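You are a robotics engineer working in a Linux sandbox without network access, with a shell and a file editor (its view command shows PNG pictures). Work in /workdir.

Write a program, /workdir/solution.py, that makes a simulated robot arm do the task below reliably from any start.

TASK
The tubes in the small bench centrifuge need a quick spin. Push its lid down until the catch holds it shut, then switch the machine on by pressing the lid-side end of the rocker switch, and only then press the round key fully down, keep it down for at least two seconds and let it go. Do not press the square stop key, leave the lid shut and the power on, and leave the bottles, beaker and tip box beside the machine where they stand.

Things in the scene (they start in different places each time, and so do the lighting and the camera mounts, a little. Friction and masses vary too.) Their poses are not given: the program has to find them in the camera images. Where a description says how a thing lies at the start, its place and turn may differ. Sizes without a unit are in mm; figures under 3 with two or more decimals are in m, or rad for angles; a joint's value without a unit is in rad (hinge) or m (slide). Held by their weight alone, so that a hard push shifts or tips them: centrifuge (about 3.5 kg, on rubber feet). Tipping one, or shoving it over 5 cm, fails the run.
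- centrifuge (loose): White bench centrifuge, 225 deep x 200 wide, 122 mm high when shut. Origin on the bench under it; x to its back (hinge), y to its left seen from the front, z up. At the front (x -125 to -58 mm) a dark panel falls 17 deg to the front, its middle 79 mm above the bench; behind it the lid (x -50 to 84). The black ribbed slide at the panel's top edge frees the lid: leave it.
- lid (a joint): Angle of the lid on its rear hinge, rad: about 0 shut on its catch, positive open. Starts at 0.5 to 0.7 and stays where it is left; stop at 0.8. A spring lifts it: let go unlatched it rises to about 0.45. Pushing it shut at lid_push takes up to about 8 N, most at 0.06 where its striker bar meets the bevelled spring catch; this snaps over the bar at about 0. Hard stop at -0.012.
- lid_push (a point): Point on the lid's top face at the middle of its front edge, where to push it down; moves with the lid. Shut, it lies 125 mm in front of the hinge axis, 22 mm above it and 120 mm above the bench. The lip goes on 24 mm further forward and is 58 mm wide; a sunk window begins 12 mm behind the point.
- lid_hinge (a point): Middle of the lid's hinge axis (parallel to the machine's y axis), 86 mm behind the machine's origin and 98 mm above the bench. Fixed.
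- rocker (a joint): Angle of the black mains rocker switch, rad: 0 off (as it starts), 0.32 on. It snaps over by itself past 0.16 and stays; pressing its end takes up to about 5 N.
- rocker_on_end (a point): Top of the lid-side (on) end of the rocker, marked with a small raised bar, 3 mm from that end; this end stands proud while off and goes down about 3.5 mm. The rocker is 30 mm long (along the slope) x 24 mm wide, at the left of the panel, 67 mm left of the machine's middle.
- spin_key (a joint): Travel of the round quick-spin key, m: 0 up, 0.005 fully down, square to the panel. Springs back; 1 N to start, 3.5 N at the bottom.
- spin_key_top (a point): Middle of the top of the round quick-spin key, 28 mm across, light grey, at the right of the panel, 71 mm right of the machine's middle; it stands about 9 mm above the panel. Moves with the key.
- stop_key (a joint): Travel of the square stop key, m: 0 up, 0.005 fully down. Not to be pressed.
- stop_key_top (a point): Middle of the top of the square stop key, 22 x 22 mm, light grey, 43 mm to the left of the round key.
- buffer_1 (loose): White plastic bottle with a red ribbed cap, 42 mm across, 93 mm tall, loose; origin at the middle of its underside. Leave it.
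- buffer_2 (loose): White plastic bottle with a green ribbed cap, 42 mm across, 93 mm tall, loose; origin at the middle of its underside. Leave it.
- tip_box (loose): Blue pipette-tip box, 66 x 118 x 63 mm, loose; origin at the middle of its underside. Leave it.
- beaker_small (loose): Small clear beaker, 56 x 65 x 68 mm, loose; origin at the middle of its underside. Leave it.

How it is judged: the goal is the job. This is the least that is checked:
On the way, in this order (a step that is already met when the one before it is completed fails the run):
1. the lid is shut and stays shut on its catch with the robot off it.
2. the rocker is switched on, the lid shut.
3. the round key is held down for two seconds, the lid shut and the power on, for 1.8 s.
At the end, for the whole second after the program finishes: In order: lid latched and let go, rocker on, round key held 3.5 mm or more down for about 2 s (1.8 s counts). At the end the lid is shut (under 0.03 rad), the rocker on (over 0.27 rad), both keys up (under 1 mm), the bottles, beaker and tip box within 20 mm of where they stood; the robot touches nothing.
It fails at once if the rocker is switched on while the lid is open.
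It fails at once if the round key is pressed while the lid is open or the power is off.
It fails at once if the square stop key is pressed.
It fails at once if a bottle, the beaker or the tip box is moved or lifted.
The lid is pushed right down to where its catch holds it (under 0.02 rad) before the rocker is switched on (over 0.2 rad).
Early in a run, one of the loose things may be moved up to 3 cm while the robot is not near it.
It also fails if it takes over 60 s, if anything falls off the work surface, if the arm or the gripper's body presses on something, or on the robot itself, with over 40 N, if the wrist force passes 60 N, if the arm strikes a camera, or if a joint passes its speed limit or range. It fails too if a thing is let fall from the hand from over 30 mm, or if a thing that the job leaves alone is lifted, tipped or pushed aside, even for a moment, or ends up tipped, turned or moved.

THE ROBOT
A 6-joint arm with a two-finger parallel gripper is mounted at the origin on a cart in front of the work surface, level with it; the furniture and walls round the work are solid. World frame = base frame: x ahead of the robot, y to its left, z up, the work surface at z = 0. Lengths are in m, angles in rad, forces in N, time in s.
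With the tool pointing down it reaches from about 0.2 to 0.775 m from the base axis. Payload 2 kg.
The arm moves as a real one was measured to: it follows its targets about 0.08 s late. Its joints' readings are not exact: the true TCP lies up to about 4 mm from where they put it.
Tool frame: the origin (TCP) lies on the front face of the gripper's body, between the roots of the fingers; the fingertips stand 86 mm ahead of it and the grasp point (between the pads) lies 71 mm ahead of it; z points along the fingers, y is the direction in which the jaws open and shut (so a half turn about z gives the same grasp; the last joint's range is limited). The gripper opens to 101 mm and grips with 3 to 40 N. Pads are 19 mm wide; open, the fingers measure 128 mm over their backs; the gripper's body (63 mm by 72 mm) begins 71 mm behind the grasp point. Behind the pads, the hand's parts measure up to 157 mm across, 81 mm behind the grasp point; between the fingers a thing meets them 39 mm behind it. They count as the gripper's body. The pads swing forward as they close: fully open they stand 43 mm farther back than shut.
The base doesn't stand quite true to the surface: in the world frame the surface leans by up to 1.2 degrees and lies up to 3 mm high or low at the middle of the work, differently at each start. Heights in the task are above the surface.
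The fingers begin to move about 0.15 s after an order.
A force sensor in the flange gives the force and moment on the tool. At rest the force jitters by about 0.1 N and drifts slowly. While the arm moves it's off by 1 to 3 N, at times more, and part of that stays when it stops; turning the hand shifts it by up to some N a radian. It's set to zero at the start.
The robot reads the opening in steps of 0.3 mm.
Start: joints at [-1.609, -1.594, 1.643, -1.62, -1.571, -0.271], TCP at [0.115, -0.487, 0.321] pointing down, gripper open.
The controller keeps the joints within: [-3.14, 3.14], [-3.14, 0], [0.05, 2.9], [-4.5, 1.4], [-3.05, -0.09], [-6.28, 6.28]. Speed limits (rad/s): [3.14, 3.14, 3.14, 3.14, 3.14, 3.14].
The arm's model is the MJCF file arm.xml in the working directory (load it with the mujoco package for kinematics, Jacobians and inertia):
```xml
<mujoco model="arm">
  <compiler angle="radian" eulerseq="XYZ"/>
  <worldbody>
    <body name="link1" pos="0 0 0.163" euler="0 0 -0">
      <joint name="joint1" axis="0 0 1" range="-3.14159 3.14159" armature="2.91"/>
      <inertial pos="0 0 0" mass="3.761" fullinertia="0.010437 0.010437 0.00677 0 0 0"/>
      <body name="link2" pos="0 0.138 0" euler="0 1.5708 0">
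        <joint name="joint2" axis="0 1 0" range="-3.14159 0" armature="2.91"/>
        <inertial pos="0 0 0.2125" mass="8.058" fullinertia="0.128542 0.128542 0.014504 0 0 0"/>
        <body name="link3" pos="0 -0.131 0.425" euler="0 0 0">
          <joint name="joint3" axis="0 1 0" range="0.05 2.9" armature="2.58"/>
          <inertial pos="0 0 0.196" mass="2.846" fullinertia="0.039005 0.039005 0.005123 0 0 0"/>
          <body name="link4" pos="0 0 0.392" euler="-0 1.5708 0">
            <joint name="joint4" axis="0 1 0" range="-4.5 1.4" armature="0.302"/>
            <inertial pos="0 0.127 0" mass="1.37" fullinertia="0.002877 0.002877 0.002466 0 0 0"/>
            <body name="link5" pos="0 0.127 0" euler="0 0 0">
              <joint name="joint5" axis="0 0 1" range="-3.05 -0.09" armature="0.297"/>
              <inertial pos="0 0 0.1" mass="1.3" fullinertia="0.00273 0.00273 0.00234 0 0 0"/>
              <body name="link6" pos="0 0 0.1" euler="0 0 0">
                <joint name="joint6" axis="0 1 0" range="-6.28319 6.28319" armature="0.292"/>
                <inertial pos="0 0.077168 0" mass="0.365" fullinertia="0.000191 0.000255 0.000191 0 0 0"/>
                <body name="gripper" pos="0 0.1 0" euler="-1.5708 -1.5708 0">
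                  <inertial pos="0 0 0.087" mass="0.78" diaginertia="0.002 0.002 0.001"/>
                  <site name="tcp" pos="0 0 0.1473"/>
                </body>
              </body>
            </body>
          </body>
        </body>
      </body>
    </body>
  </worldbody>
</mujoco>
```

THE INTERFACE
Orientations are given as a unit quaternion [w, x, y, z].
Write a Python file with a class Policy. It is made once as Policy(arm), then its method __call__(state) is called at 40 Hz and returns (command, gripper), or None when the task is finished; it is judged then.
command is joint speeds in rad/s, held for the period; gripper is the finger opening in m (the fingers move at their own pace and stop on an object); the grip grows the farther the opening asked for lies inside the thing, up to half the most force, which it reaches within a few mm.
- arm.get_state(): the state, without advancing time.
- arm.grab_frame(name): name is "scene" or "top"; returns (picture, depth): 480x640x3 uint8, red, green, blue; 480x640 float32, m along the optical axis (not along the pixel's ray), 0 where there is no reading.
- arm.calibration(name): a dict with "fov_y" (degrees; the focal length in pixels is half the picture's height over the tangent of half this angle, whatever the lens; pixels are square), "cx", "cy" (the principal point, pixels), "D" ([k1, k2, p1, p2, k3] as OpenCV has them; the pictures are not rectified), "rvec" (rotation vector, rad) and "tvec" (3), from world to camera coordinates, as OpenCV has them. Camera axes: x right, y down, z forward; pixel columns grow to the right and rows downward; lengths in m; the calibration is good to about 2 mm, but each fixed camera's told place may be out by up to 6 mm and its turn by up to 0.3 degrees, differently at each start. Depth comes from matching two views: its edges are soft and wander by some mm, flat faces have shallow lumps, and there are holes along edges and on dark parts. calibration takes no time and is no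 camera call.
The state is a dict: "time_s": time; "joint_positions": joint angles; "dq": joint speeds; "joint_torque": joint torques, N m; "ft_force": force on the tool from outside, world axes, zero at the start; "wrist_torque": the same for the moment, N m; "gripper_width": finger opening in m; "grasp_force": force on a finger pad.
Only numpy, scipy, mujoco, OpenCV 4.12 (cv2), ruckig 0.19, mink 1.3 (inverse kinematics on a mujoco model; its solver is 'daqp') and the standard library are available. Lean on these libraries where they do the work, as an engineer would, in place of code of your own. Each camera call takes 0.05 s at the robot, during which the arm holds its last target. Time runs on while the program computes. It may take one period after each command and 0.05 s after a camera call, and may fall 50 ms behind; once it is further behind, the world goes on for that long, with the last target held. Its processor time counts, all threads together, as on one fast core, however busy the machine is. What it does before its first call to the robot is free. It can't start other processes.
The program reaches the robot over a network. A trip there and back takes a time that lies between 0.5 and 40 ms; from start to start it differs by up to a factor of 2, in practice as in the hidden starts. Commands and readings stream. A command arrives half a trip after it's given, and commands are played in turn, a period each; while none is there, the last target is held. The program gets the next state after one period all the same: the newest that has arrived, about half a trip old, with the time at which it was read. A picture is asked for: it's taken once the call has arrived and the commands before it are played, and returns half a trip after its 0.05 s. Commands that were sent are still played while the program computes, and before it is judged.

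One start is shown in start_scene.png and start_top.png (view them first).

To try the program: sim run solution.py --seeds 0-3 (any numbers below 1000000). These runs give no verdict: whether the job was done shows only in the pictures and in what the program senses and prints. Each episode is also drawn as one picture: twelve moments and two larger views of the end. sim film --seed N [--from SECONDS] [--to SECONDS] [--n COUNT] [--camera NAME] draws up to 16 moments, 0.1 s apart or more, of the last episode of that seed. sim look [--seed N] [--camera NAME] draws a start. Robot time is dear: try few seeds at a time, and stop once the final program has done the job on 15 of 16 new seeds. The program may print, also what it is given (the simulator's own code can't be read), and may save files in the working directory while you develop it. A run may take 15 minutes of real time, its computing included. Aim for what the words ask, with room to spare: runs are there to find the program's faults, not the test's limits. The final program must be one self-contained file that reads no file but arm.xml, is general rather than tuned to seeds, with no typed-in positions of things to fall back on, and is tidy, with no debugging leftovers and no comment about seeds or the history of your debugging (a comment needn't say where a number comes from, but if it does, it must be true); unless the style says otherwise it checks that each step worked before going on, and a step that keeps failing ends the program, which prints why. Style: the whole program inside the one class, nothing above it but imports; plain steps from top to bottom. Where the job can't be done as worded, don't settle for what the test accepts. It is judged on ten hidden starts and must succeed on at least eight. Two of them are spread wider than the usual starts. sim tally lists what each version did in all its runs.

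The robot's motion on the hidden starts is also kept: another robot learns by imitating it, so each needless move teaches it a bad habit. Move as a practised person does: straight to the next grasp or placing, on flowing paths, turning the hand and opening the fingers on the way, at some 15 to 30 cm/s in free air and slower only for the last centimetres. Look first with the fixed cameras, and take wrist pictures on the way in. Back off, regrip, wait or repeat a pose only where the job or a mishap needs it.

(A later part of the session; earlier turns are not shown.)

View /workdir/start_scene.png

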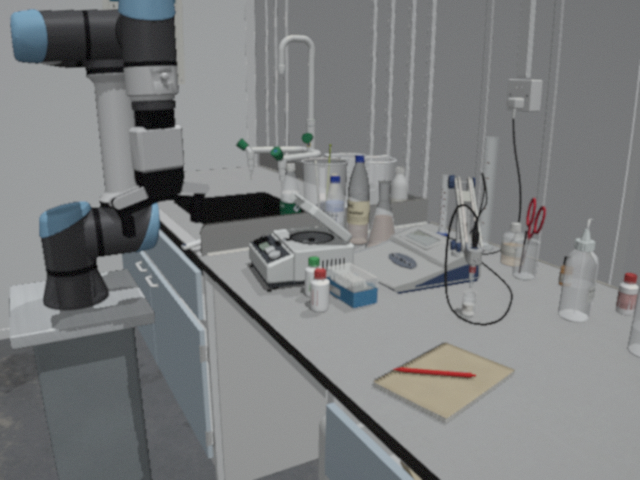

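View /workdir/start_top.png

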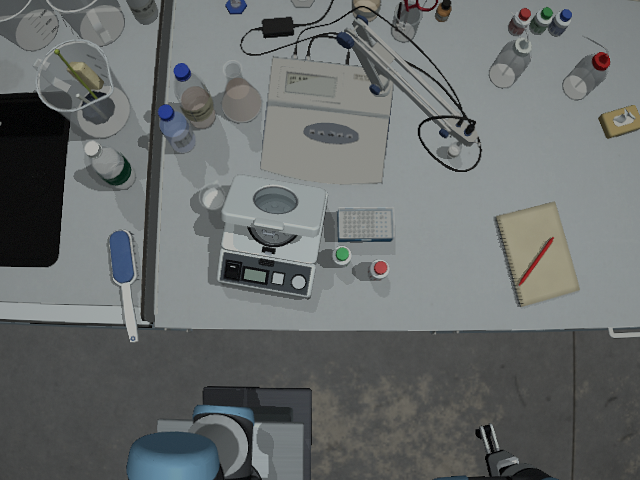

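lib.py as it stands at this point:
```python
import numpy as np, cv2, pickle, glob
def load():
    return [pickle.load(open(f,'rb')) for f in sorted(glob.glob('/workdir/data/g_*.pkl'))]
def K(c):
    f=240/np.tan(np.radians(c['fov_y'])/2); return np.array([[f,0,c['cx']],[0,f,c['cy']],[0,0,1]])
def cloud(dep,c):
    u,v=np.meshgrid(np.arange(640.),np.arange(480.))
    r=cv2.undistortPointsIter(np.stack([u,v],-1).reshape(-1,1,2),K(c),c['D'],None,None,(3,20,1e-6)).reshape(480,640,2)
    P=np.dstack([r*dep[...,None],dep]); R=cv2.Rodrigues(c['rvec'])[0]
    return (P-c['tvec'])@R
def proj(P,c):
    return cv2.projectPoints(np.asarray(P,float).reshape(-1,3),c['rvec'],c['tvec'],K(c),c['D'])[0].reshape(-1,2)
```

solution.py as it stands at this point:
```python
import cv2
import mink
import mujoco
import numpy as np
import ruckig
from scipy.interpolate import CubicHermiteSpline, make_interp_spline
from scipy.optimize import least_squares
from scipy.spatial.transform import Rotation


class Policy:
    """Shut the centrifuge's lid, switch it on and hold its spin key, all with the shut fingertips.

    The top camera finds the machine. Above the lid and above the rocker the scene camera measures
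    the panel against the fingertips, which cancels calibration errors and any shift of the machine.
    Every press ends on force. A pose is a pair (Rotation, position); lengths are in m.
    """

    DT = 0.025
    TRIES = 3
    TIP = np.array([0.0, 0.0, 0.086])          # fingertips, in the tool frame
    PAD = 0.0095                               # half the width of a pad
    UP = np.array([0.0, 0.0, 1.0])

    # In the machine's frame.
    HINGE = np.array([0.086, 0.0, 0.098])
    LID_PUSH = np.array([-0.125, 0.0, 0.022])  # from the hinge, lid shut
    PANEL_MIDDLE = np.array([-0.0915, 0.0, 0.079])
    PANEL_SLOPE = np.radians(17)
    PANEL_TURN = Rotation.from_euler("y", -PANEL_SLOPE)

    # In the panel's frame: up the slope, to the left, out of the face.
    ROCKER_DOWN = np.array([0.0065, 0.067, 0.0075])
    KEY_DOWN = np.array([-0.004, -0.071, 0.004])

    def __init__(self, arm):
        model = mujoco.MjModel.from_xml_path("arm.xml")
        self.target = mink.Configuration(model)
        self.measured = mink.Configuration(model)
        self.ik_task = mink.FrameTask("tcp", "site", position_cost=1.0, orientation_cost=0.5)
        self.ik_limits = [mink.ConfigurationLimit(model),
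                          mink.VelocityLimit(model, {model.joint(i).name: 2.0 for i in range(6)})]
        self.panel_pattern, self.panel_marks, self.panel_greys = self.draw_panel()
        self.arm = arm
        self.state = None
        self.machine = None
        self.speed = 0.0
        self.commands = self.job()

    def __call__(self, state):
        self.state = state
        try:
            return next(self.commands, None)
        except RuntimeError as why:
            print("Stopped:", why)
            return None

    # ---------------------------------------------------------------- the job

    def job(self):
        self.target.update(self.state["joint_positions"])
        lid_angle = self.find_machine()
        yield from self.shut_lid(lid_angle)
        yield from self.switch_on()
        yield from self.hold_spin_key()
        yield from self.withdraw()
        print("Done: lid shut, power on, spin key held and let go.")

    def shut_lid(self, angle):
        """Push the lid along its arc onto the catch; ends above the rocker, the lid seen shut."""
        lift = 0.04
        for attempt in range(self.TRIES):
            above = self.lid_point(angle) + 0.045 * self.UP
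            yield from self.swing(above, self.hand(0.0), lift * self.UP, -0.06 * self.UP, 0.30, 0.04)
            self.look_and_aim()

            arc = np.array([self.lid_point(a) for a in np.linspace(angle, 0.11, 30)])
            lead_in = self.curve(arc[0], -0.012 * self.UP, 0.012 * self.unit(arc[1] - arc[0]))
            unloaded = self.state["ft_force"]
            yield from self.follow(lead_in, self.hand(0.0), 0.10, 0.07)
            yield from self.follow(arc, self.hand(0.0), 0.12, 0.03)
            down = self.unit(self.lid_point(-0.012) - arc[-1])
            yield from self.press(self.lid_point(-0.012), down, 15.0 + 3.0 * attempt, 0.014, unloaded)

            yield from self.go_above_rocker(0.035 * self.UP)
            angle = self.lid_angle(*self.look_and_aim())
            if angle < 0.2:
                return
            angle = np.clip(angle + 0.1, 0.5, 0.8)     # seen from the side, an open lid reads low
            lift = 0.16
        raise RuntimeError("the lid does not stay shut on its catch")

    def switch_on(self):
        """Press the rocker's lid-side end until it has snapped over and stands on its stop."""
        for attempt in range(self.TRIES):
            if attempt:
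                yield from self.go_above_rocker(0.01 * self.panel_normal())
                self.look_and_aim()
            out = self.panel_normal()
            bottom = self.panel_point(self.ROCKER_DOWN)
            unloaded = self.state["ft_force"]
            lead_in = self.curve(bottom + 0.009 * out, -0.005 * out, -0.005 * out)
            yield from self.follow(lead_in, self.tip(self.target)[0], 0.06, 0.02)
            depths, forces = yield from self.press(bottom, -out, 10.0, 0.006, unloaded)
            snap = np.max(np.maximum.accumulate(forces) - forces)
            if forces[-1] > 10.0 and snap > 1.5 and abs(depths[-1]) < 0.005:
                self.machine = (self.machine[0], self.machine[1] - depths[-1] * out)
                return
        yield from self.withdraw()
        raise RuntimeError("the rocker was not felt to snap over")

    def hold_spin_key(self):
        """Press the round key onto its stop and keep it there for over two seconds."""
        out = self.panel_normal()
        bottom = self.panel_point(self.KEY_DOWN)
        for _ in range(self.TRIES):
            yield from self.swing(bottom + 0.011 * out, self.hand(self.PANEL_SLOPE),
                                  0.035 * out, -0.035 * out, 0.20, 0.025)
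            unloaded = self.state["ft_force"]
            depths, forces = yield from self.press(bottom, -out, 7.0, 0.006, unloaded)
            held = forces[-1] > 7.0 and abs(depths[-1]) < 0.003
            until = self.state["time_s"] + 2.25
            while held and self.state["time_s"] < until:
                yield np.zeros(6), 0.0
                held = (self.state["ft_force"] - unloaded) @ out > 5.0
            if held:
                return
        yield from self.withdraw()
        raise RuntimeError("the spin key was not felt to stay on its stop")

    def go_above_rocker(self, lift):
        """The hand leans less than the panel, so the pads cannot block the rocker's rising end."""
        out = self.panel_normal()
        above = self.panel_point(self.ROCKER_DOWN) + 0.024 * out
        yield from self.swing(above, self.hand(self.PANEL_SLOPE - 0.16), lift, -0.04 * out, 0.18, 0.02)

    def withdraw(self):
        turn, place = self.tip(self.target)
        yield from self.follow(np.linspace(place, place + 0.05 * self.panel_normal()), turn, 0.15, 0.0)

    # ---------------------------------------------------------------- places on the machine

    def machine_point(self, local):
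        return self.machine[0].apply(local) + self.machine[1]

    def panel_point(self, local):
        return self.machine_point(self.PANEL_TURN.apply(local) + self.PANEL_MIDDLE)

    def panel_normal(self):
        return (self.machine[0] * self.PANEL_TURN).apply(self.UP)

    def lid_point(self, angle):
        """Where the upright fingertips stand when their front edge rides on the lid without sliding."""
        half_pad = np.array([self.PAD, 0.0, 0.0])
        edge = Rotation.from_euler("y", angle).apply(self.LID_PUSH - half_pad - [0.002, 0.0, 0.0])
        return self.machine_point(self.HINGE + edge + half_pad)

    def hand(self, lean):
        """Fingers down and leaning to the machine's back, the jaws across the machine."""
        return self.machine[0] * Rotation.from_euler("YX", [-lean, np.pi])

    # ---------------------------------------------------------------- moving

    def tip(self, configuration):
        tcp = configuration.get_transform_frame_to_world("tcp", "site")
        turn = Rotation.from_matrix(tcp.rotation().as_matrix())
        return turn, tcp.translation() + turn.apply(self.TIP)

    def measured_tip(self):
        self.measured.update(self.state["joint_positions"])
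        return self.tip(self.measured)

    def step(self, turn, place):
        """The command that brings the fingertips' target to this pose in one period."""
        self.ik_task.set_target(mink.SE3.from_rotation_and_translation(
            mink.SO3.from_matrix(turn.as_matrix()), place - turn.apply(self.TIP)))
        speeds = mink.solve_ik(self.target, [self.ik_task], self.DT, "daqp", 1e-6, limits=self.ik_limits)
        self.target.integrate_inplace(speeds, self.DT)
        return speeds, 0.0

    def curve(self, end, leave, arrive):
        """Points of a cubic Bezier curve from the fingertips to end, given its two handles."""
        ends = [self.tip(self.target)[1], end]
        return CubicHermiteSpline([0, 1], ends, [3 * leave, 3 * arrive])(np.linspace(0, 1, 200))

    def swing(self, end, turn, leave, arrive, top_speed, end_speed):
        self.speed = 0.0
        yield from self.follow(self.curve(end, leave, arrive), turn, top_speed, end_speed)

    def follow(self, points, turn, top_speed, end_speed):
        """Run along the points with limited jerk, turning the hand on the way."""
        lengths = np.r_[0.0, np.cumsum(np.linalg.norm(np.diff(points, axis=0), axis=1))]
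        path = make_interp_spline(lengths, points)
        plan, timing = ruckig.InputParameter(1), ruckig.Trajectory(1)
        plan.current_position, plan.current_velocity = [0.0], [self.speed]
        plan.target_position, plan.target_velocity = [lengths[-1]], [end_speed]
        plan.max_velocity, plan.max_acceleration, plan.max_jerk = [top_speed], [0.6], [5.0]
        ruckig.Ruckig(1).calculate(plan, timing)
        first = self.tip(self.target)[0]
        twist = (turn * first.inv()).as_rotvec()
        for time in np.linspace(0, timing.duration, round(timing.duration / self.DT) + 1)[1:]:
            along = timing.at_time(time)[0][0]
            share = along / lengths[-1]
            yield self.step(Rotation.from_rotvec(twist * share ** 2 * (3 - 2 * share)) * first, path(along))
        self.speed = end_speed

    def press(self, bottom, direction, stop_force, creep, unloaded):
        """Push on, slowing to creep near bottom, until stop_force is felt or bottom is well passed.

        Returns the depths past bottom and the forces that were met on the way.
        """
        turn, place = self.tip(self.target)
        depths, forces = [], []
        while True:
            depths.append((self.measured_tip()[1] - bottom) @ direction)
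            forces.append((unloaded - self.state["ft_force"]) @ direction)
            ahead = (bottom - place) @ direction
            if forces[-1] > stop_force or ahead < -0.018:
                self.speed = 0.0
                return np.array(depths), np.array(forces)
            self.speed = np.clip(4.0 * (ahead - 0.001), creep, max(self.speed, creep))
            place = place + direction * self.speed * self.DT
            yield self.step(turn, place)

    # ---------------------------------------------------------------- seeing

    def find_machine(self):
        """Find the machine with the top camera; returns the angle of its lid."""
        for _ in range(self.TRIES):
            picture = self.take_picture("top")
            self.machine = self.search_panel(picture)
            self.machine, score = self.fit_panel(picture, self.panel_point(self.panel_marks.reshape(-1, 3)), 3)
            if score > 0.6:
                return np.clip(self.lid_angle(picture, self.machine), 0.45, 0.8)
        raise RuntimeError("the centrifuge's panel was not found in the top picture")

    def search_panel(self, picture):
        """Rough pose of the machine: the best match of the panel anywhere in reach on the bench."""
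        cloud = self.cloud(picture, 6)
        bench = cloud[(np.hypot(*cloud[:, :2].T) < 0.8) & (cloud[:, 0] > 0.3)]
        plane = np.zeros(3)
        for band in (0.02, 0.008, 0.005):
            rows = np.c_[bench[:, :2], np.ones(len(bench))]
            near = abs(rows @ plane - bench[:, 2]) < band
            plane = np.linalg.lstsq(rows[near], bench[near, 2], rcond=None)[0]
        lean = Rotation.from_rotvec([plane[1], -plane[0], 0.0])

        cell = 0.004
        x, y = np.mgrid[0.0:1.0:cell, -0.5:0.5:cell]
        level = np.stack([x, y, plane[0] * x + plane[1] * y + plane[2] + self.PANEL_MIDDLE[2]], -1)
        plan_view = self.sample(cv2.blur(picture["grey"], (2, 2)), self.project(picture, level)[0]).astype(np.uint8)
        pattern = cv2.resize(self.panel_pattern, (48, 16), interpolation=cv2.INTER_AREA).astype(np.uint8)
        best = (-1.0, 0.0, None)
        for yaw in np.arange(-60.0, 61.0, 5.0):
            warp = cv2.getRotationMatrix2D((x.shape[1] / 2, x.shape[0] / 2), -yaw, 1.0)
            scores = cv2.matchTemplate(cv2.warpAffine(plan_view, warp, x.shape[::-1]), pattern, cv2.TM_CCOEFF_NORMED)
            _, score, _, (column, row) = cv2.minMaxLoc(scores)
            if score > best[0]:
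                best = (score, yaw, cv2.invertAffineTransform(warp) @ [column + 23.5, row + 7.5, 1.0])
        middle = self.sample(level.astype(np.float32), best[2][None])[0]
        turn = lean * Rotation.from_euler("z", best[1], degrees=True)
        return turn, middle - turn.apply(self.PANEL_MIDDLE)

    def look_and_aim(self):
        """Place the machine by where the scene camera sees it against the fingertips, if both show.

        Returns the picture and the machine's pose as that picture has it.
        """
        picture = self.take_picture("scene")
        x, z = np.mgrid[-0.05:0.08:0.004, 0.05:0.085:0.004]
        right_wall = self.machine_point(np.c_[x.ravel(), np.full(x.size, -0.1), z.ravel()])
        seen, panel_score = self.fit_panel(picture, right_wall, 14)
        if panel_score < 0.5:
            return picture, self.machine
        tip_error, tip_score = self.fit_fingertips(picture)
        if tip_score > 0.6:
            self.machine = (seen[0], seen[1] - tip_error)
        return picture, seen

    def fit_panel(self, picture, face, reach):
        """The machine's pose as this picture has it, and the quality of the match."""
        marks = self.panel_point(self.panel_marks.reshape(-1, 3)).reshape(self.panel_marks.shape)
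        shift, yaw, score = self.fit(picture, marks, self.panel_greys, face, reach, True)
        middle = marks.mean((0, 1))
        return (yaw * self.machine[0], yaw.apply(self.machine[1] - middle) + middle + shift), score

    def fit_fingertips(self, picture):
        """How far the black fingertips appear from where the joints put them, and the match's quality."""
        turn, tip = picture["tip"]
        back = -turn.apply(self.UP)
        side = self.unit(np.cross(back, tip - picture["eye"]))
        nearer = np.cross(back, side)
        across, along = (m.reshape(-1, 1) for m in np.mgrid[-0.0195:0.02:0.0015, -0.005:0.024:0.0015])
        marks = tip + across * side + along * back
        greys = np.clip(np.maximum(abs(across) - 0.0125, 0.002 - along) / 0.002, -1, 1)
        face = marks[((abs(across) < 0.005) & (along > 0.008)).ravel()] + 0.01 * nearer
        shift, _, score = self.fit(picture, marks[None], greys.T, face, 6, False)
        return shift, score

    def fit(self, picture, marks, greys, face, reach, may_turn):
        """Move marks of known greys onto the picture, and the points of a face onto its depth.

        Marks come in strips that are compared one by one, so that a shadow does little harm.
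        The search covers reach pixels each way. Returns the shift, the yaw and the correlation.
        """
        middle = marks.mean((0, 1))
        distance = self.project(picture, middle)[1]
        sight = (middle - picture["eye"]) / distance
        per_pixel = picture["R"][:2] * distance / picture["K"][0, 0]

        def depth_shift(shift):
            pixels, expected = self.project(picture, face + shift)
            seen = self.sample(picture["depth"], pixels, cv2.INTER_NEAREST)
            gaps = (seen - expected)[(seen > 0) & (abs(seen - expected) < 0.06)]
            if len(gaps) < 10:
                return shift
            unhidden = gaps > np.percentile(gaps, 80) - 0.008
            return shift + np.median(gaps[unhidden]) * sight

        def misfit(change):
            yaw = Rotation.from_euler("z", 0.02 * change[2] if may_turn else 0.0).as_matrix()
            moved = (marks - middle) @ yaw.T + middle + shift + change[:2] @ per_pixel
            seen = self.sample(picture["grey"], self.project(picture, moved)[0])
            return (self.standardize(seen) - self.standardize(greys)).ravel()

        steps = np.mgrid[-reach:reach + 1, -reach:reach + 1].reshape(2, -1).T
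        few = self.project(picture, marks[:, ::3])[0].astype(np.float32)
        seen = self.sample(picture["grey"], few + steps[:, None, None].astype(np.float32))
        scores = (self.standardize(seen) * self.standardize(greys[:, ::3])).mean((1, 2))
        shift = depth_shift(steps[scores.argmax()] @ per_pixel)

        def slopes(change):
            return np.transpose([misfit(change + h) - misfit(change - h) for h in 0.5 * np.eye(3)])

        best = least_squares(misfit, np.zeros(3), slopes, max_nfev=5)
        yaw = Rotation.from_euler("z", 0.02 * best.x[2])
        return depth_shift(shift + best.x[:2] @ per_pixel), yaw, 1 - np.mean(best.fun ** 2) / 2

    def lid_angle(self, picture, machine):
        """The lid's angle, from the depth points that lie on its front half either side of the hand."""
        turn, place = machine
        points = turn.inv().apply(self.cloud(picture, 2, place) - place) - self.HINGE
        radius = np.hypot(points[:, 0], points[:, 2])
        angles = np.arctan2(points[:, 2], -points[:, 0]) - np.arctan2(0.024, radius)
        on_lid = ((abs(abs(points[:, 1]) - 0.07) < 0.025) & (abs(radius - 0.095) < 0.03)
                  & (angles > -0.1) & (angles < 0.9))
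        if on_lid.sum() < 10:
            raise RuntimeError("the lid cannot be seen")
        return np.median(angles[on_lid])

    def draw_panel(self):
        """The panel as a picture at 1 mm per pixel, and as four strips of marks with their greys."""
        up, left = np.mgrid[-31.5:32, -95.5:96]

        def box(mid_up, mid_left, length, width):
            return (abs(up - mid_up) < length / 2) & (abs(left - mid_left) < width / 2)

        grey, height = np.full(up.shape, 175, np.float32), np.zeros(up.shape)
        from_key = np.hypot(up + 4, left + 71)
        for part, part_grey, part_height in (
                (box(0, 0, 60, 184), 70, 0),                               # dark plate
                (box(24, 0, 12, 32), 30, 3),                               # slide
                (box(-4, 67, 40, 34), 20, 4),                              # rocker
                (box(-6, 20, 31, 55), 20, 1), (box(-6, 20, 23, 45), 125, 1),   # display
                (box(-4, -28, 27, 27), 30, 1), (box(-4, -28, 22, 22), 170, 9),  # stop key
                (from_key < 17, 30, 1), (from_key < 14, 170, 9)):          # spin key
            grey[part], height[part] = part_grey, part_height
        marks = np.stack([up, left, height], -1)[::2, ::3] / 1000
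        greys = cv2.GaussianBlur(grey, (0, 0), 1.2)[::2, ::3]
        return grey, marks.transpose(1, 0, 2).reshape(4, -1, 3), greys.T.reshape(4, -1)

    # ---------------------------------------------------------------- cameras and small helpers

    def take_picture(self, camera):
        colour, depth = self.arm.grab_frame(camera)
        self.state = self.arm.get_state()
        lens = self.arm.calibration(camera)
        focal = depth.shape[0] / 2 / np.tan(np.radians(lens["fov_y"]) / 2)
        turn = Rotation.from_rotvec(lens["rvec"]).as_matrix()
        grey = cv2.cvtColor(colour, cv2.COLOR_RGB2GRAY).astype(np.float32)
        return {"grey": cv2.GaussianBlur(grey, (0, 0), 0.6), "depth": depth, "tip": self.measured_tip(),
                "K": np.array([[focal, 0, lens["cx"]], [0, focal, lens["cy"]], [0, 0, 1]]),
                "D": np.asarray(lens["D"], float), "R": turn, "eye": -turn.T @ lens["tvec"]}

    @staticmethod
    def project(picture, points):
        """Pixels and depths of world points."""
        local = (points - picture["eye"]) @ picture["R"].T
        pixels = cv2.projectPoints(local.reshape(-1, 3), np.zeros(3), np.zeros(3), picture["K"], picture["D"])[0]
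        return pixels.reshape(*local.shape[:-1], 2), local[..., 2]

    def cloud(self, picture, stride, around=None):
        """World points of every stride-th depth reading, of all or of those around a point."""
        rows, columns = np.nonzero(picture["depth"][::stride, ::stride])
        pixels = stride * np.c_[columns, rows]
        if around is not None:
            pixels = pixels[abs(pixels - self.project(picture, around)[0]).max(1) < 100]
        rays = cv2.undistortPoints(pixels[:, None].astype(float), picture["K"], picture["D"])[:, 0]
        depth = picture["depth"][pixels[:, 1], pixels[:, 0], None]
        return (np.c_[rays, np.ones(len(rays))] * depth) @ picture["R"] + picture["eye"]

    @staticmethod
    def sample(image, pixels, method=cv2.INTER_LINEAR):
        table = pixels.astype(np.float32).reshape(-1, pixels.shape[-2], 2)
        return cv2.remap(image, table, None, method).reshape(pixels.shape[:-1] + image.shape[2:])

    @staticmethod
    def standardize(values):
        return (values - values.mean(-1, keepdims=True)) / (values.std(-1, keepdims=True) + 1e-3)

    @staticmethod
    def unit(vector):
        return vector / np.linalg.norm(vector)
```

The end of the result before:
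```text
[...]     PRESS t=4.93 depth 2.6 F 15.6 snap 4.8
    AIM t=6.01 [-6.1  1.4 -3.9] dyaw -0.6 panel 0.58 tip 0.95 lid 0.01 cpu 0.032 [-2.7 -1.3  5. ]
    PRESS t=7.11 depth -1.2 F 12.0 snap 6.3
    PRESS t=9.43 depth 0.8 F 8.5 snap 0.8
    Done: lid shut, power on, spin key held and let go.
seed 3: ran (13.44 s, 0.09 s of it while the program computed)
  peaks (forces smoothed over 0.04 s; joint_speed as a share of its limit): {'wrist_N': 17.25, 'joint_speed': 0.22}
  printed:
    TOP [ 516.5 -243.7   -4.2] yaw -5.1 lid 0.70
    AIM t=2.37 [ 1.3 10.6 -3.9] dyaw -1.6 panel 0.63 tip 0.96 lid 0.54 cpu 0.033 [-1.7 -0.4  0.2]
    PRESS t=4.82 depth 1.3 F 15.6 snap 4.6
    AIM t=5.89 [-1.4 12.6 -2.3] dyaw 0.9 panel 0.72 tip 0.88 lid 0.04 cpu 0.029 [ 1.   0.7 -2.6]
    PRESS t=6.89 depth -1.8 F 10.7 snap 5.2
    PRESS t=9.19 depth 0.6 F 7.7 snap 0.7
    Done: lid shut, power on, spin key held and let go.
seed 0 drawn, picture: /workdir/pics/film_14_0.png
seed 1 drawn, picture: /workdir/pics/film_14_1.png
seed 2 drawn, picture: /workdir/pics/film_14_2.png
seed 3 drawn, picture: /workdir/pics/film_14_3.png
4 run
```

```bash
cd /workdir; cat > v5.py <<'E'
from lib import *
import solution
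p=solution.Policy(None); rows=[]
np.set_printoptions(precision=1,suppress=True,linewidth=220)
for f in sorted(glob.glob('data/r_*.pkl')):
    d=pickle.load(open(f,'rb')); r=[]
    for pic,m in d['P'][1:3]:
        turn,tip=pic['tip']; e,_=p.fit_fingertips(pic); v=p.unit(tip-pic['eye']); er=e@v; e=e-v*er
        Q=turn.inv().apply(p.cloud(pic,1,tip+[0,0,.08])-tip-e); Q=Q[(abs(Q[:,0])<.06)&(abs(Q[:,1])<.09)&(Q[:,2]<0)]
        print(f[7:20],'%.1f'%(er*1e3),np.array([1e3*np.median(Q[(abs(Q[:,0])<.008)&(abs(Q[:,2]+z)<.005),1]) for z in np.arange(.01,.26,.015)]))
        u,v=p.project(pic,tip)[0].astype(int); s=np.s_[v-110:v+20,u-55:u+35]; z0=p.project(pic,tip)[1]
        Z=cv2.applyColorMap(np.clip((pic['depth']-z0+.14)/.18*255,0,255).astype(np.uint8),cv2.COLORMAP_TURBO); Z[pic['depth']==0]=0
        r+=[cv2.cvtColor(pic['grey'][s].astype(np.uint8),8),Z[s]]
    rows.append(np.hstack(r))
cv2.imwrite('a.png',cv2.resize(np.vstack([np.hstack(rows[:2]),np.hstack(rows[2:4])]),None,fx=2.7,fy=2.7,interpolation=0))
E
python v5.py
```

View /workdir/a.png

```text
0.5165_-0.243 -1.2 [ 6.9  9.9  7.5  9.4 11.6 11.  23.9 28.5 30.  31.  30.8 31.8 30.9 22.4 24.5 20.9 30.8]
0.5165_-0.243 1.8 [ 5.2 10.3  9.3 19.7  9.8 10.1 20.9 26.6 29.8 31.4 32.3 31.2 30.5 20.6 20.9 24.2 30.8]
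0.5340_-0.131 -11.0 [17.6 18.  12.8 29.3 21.  17.7 29.  36.1 37.3 40.3 41.5 41.1 40.6 31.9 32.  31.5 41.7]
0.5340_-0.131 2.1 [ 5.  14.  20.6 28.7 17.1 16.5 26.1 34.9 37.7 40.  40.  41.5 41.1 32.8 31.1 36.5 40.5]
0.5348_-0.160 -3.5 [ 5.7 16.  14.7 23.  15.6 16.4 26.3 33.8 33.1 35.6 36.4 35.5 36.1 28.3 28.5 27.5 36.1]
0.5348_-0.160 -3.5 [ 5.4 12.2 13.4 22.8 13.9 13.3 25.9 31.  32.9 35.9 35.8 36.  35.2 26.6 28.  30.8 37.4]
0.5381_-0.071 -6.6 [13.8 13.5 11.8 11.1  9.6 18.  27.1 32.4 33.2 33.3 37.1 34.9 36.6 27.  30.5 29.  38.9]
0.5381_-0.071 -5.0 [ 7.7 14.6 16.3 24.  13.4 16.5 23.5 30.2 32.7 36.1 33.7 33.8 33.9 26.6 28.2 31.2 36.3]
```

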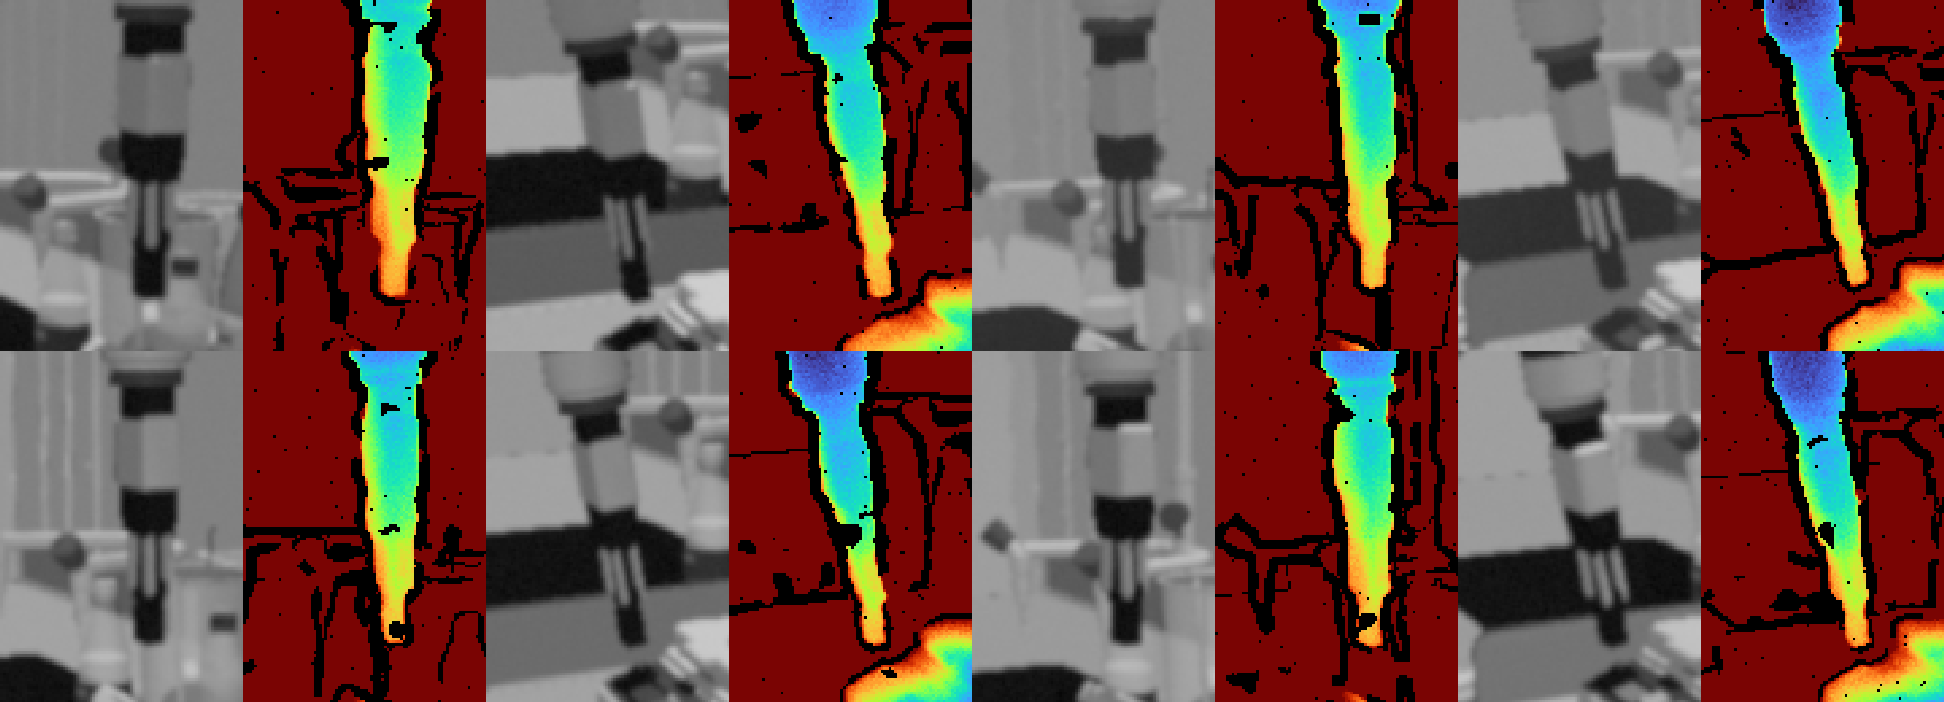

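```bash
cd /workdir; python - <<'E'
s=open('solution.py').read()
def rep(a,b):
    global s
    assert s.count(a)==1,(a,s.count(a)); s=s.replace(a,b)
a=s.index("    def shut_lid"); b=s.index("    # ---------------------------------------------------------------- places")
s=s[:a]+'''    def shut_lid(self, angle):
        """Push the lid along its arc onto the catch; ends above the rocker, the lid seen shut."""
        leave = (self.lid_point(angle) - self.tip(self.target)[1]) / 3 + 0.04 * self.UP
        for attempt in range(self.TRIES):
            path = self.curve(self.lid_point(angle) + 0.045 * self.UP, leave, -0.05 * self.UP)
            yield from self.follow(path, self.hand(0.0), 0.30, 0.04)
            self.look_and_aim()

            unloaded = self.state["ft_force"]
            arc = np.array([self.lid_point(a) for a in np.linspace(angle, 0.11, 30)])
            path = self.curve(arc[0], -0.012 * self.UP, 0.012 * self.unit(arc[1] - arc[0]))
            yield from self.follow(path, self.hand(0.0), 0.10, 0.07)
            yield from self.follow(arc, self.hand(0.0), 0.12, 0.03)
            stop = self.lid_point(-0.012)
            yield from self.press(stop, self.unit(stop - arc[-1]), 15.0 + 3.0 * attempt, 0.014, unloaded)

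            out = self.panel_normal()
            path = self.curve(self.panel_point(self.ROCKER_DOWN) + 0.024 * out, 0.035 * self.UP, -0.04 * out)
            yield from self.follow(path, self.hand(self.ROCKER_LEAN), 0.18, 0.02)
            angle = self.lid_angle(*self.look_and_aim())
            if angle < 0.2:
                return
            print("The lid came up again.")
            angle = np.clip(angle + 0.1, 0.5, 0.8)     # seen from the side, an open lid reads low
            leave, self.speed = 0.16 * self.UP, 0.0
        raise RuntimeError("the lid does not stay shut on its catch")

    def switch_on(self):
        """Press the rocker's lid-side end until it has snapped over and stands on its stop."""
        for _ in range(self.TRIES):
            out = self.panel_normal()
            bottom = self.panel_point(self.ROCKER_DOWN)
            unloaded = self.state["ft_force"]
            path = self.curve(bottom + 0.009 * out, -0.005 * out, -0.005 * out)
            yield from self.follow(path, self.hand(self.ROCKER_LEAN), 0.06, 0.02)
            depth, forces = yield from self.press(bottom, -out, 10.0, 0.006, unloaded)
            snap = np.max(np.maximum.accumulate(forces) - forces)
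            if forces[-1] > 10.0 and snap > 2.0:
                self.machine = (self.machine[0], self.machine[1] - depth * out)   # the height, as felt
                return
            print("No snap from the rocker.")
            yield from self.lift_off(0.024)
            self.look_and_aim()
        raise RuntimeError("the rocker was not felt to snap over")

    def hold_spin_key(self):
        """Press the round key onto its stop and keep it there for over two seconds."""
        out = self.panel_normal()
        bottom = self.panel_point(self.KEY_DOWN)
        path = self.curve(bottom + 0.011 * out, 0.035 * out, -0.035 * out)
        yield from self.follow(path, self.hand(self.PANEL_SLOPE), 0.20, 0.025)
        for _ in range(self.TRIES):
            unloaded = self.state["ft_force"]
            depth, forces = yield from self.press(bottom, -out, 7.0, 0.006, unloaded)
            held = forces[-1] > 7.0 and abs(depth) < 0.003
            until = self.state["time_s"] + 2.25
            while held and self.state["time_s"] < until:
                yield np.zeros(6), 0.0
                held = (self.state["ft_force"] - unloaded) @ out > 4.5
            if held:
                return
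            print("The spin key is not on its stop.")
            yield from self.lift_off(0.015)
        raise RuntimeError("the spin key was not felt to stay on its stop")

    def lift_off(self, height):
        turn, place = self.tip(self.target)
        yield from self.follow(np.linspace(place, place + height * self.panel_normal()), turn, 0.15, 0.0)

'''+s[b:]
rep("yield from self.withdraw()\n        print","yield from self.lift_off(0.05)\n        print")
a=s.index("    def swing"); b=s.index("    def follow"); s=s[:a]+s[b:]
rep('''    PANEL_TURN = Rotation.from_euler("y", -PANEL_SLOPE)
''','''    PANEL_TURN = Rotation.from_euler("y", -PANEL_SLOPE)
    ROCKER_LEAN = PANEL_SLOPE - 0.16           # square to the rocker once on: its other end is free to rise
''')
rep("Returns the depths past bottom and the forces that were met on the way.","Returns the depth reached past bottom and the forces met on the way.")
rep("depths, forces = [], []","forces = []")
rep("            depths.append((self.measured_tip()[1] - bottom) @ direction)\n","")
rep("return np.array(depths), np.array(forces)","return (self.measured_tip()[1] - bottom) @ direction, np.array(forces)")
rep("        nearer = np.cross(back, side)\n","")
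rep('''        face = marks[((abs(across) < 0.005) & (along > 0.008)).ravel()] + 0.01 * nearer
        shift, _, score = self.fit(picture, marks[None], greys.T, face, 6, False)
''','''        # Depth is poor on the black pads, so the range comes from the side of the gripper's body.
        x, z = np.mgrid[-0.009:0.01:0.003, -0.11:-0.065:0.003]
        body_side = tip + turn.apply(np.c_[x.ravel(), np.full(x.size, 0.036), z.ravel()] - self.TIP)
        shift, _, score = self.fit(picture, marks[None], greys.T, body_side, 6, False)
''')
rep('''        if panel_score < 0.5:
            return picture, self.machine
        tip_error, tip_score = self.fit_fingertips(picture)
        if tip_score > 0.6:
            self.machine = (seen[0], seen[1] - tip_error)
''','''        tip_error, tip_score = self.fit_fingertips(picture)
        if tip_score > 0.75:
            self.tip_error = tip_error
        if panel_score < 0.45:
            print("The panel does not show in the scene picture; its last measured place is kept.")
            return picture, (self.machine[0], self.machine[1] + self.tip_error)
        self.machine = (seen[0], seen[1] - self.tip_error)
''')
rep("against the fingertips, if both show.","against the fingertips.")
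rep("        self.machine = None\n","        self.machine = None\n        self.tip_error = np.zeros(3)\n")
rep("- 0.07) < 0.025)","- 0.075) < 0.03)")
open('solution.py','w').write(s)
w=open('wrap.txt').read().replace("d[-1]*1e3","d*1e3"); open('wrap.txt','w').write(w)
E
cat > off2.py <<'E'
from lib import *
import solution,sys
from scipy.spatial.transform import Rotation as Ro
np.set_printoptions(precision=1,suppress=True,linewidth=220)
p=solution.Policy(None); rng=np.random.default_rng(0)
for f in sorted(glob.glob('data/r_*.pkl')):
    d=pickle.load(open(f,'rb')); m0=d['P'][1][1]
    for pic,m in d['P'][1:3]:
        p.take_picture=lambda n:pic
        p.machine=m0; r=p.look_and_aim(); ref=p.machine; pm=p.panel_point(p.ROCKER_DOWN); la=p.lid_angle(*r)
        p.machine=m0; net=m0[0].inv().apply(pm-p.panel_point(p.ROCKER_DOWN))*1e3
        errs=[]
        for i in range(16):
            a=i*np.pi/8; p.machine=(Ro.from_euler('z',rng.uniform(-1,1)*float(sys.argv[1]),degrees=True)*m0[0],m0[1]+.03*np.array([np.cos(a),np.sin(a),0]))
            p.look_and_aim(); errs.append(np.linalg.norm(p.panel_point(p.ROCKER_DOWN)-pm)*1e3)
        fs=[]
        for dx in(-.1,.1,.16):
            p.machine=(m0[0],m0[1]+[dx,0,0]); fs.append(p.fit_panel(pic,p.panel_point(p.panel_marks[0]),14)[1]*100)
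        print(f[7:20],net,'lid %.2f'%la,np.array(errs),np.array(fs))
E
python off2.py 0;python off2.py 8
```

```text
0.5165_-0.243 [ 0.6  4.6 -2.7] lid 0.56 [0.1 0.2 0.2 0.2 0.2 0.2 0.1 0.  0.3 0.3 0.3 0.3 0.3 0.2 0.1 0.2] [24.1 27.6 25.3]
0.5165_-0.243 [-4.6  6.3 -0.1] lid 0.02 [0.1 0.  0.1 0.1 0.1 0.1 0.  0.  0.  0.2 0.2 0.2 0.3 0.2 0.1 0.1] [13.9 29.3 29.3]
0.5340_-0.131 [-6.9  0.2 -4.7] lid 0.40 [0.2 0.2 0.3 0.3 0.3 0.3 0.3 0.2 0.2 0.2 0.2 0.2 0.2 0.2 0.1 0.2] [27.3 24.1 22.3]
0.5340_-0.131 [-8.4 -0.9 -2.6] lid 0.00 [0.2 0.2 0.3 0.4 0.4 0.4 0.2 0.2 0.  0.3 0.2 0.2 0.3 0.4 0.1 0.4] [25.8 31.  31.8]
0.5348_-0.160 [-6.4 -1.1 -4.6] lid 0.47 [0.2 0.2 0.2 0.1 0.1 0.2 0.1 0.2 0.2 0.2 0.2 0.4 0.2 0.2 0.4 0.2] [21.4 28.3 22.7]
0.5348_-0.160 [-6.5 -2.7 -3.1] lid 0.01 [0.1 0.2 0.1 0.2 0.2 0.2 0.1 0.1 0.2 0.1 0.2 0.1 0.2 0.  0.1 0.3] [23.  26.7 26.8]
0.5381_-0.071 [ 3.  -5.1 -2.1] lid 0.42 [0.  0.1 0.2 0.1 0.1 0.1 0.1 0.1 0.1 0.2 0.3 0.3 0.2 0.2 0.  0.1] [25.9 24.  27.5]
0.5381_-0.071 [-1.6 -9.   1.4] lid -0.01 [0.  0.1 0.1 0.1 0.2 0.1 0.  0.1 0.  0.2 0.2 0.2 0.2 0.2 0.1 0. ] [23.3 27.8 27.7]
0.5165_-0.243 [ 0.6  4.6 -2.7] lid 0.56 [ 5.3  8.3 17.5 18.7 11.8 14.5  4.   8.9  1.7 15.4 11.6 18.8 12.4 18.2  8.9 12.2] [24.1 27.6 25.3]
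0.5165_-0.243 [-4.6  6.3 -0.1] lid 0.02 [12.6  1.7  7.1  3.1 18.1 14.1  6.4  5.4  4.4  3.5 17.1 16.7  7.   5.7  7.3  3.7] [13.9 29.3 29.3]
0.5340_-0.131 [-6.9  0.2 -4.7] lid 0.40 [14.7  7.4  0.6  7.8  0.4 11.5 12.9  5.2  2.1  7.3  3.   5.7  4.  11.7 11.1  3.6] [27.3 24.1 22.3]
The panel does not show in the scene picture; its last measured place is kept.
0.5340_-0.131 [-8.4 -0.9 -2.6] lid 0.00 [18.8 11.2  9.4  9.8 12.9 38.5  6.  14.3  1.9  9.7  9.8 22.3  3.5 11.1 18.5  2.4] [25.8 31.  31.8]
0.5348_-0.160 [-6.4 -1.1 -4.6] lid 0.47 [ 7.2  7.1 10.  17.6  4.3 14.2  5.1 17.   2.1 17.9  0.2  2.4  4.8 19.7 17.8  1.4] [21.4 28.3 22.7]
The panel does not show in the scene picture; its last measured place is kept.
0.5348_-0.160 [-6.5 -2.7 -3.1] lid 0.01 [10.6  0.2  0.9 11.5  3.2  9.5  8.3 17.9 14.6  9.3 17.5 19.2 19.6 14.8 19.  32.9] [23.  26.7 26.8]
0.5381_-0.071 [ 3.  -5.1 -2.1] lid 0.42 [15.3 17.4 14.1 11.5  0.9 11.8 11.4 15.  10.3  1.7  1.7 15.9 19.9  9.1  4.7 20.5] [25.9 24.  27.5]
0.5381_-0.071 [-1.6 -9.   1.4] lid -0.01 [ 8.3 21.8  9.1  0.5 14.5 19.1 12.8 18.7  6.1  2.7 15.7  2.7  8.9 10.1 14.2 11.1] [23.3 27.8 27.7]
```

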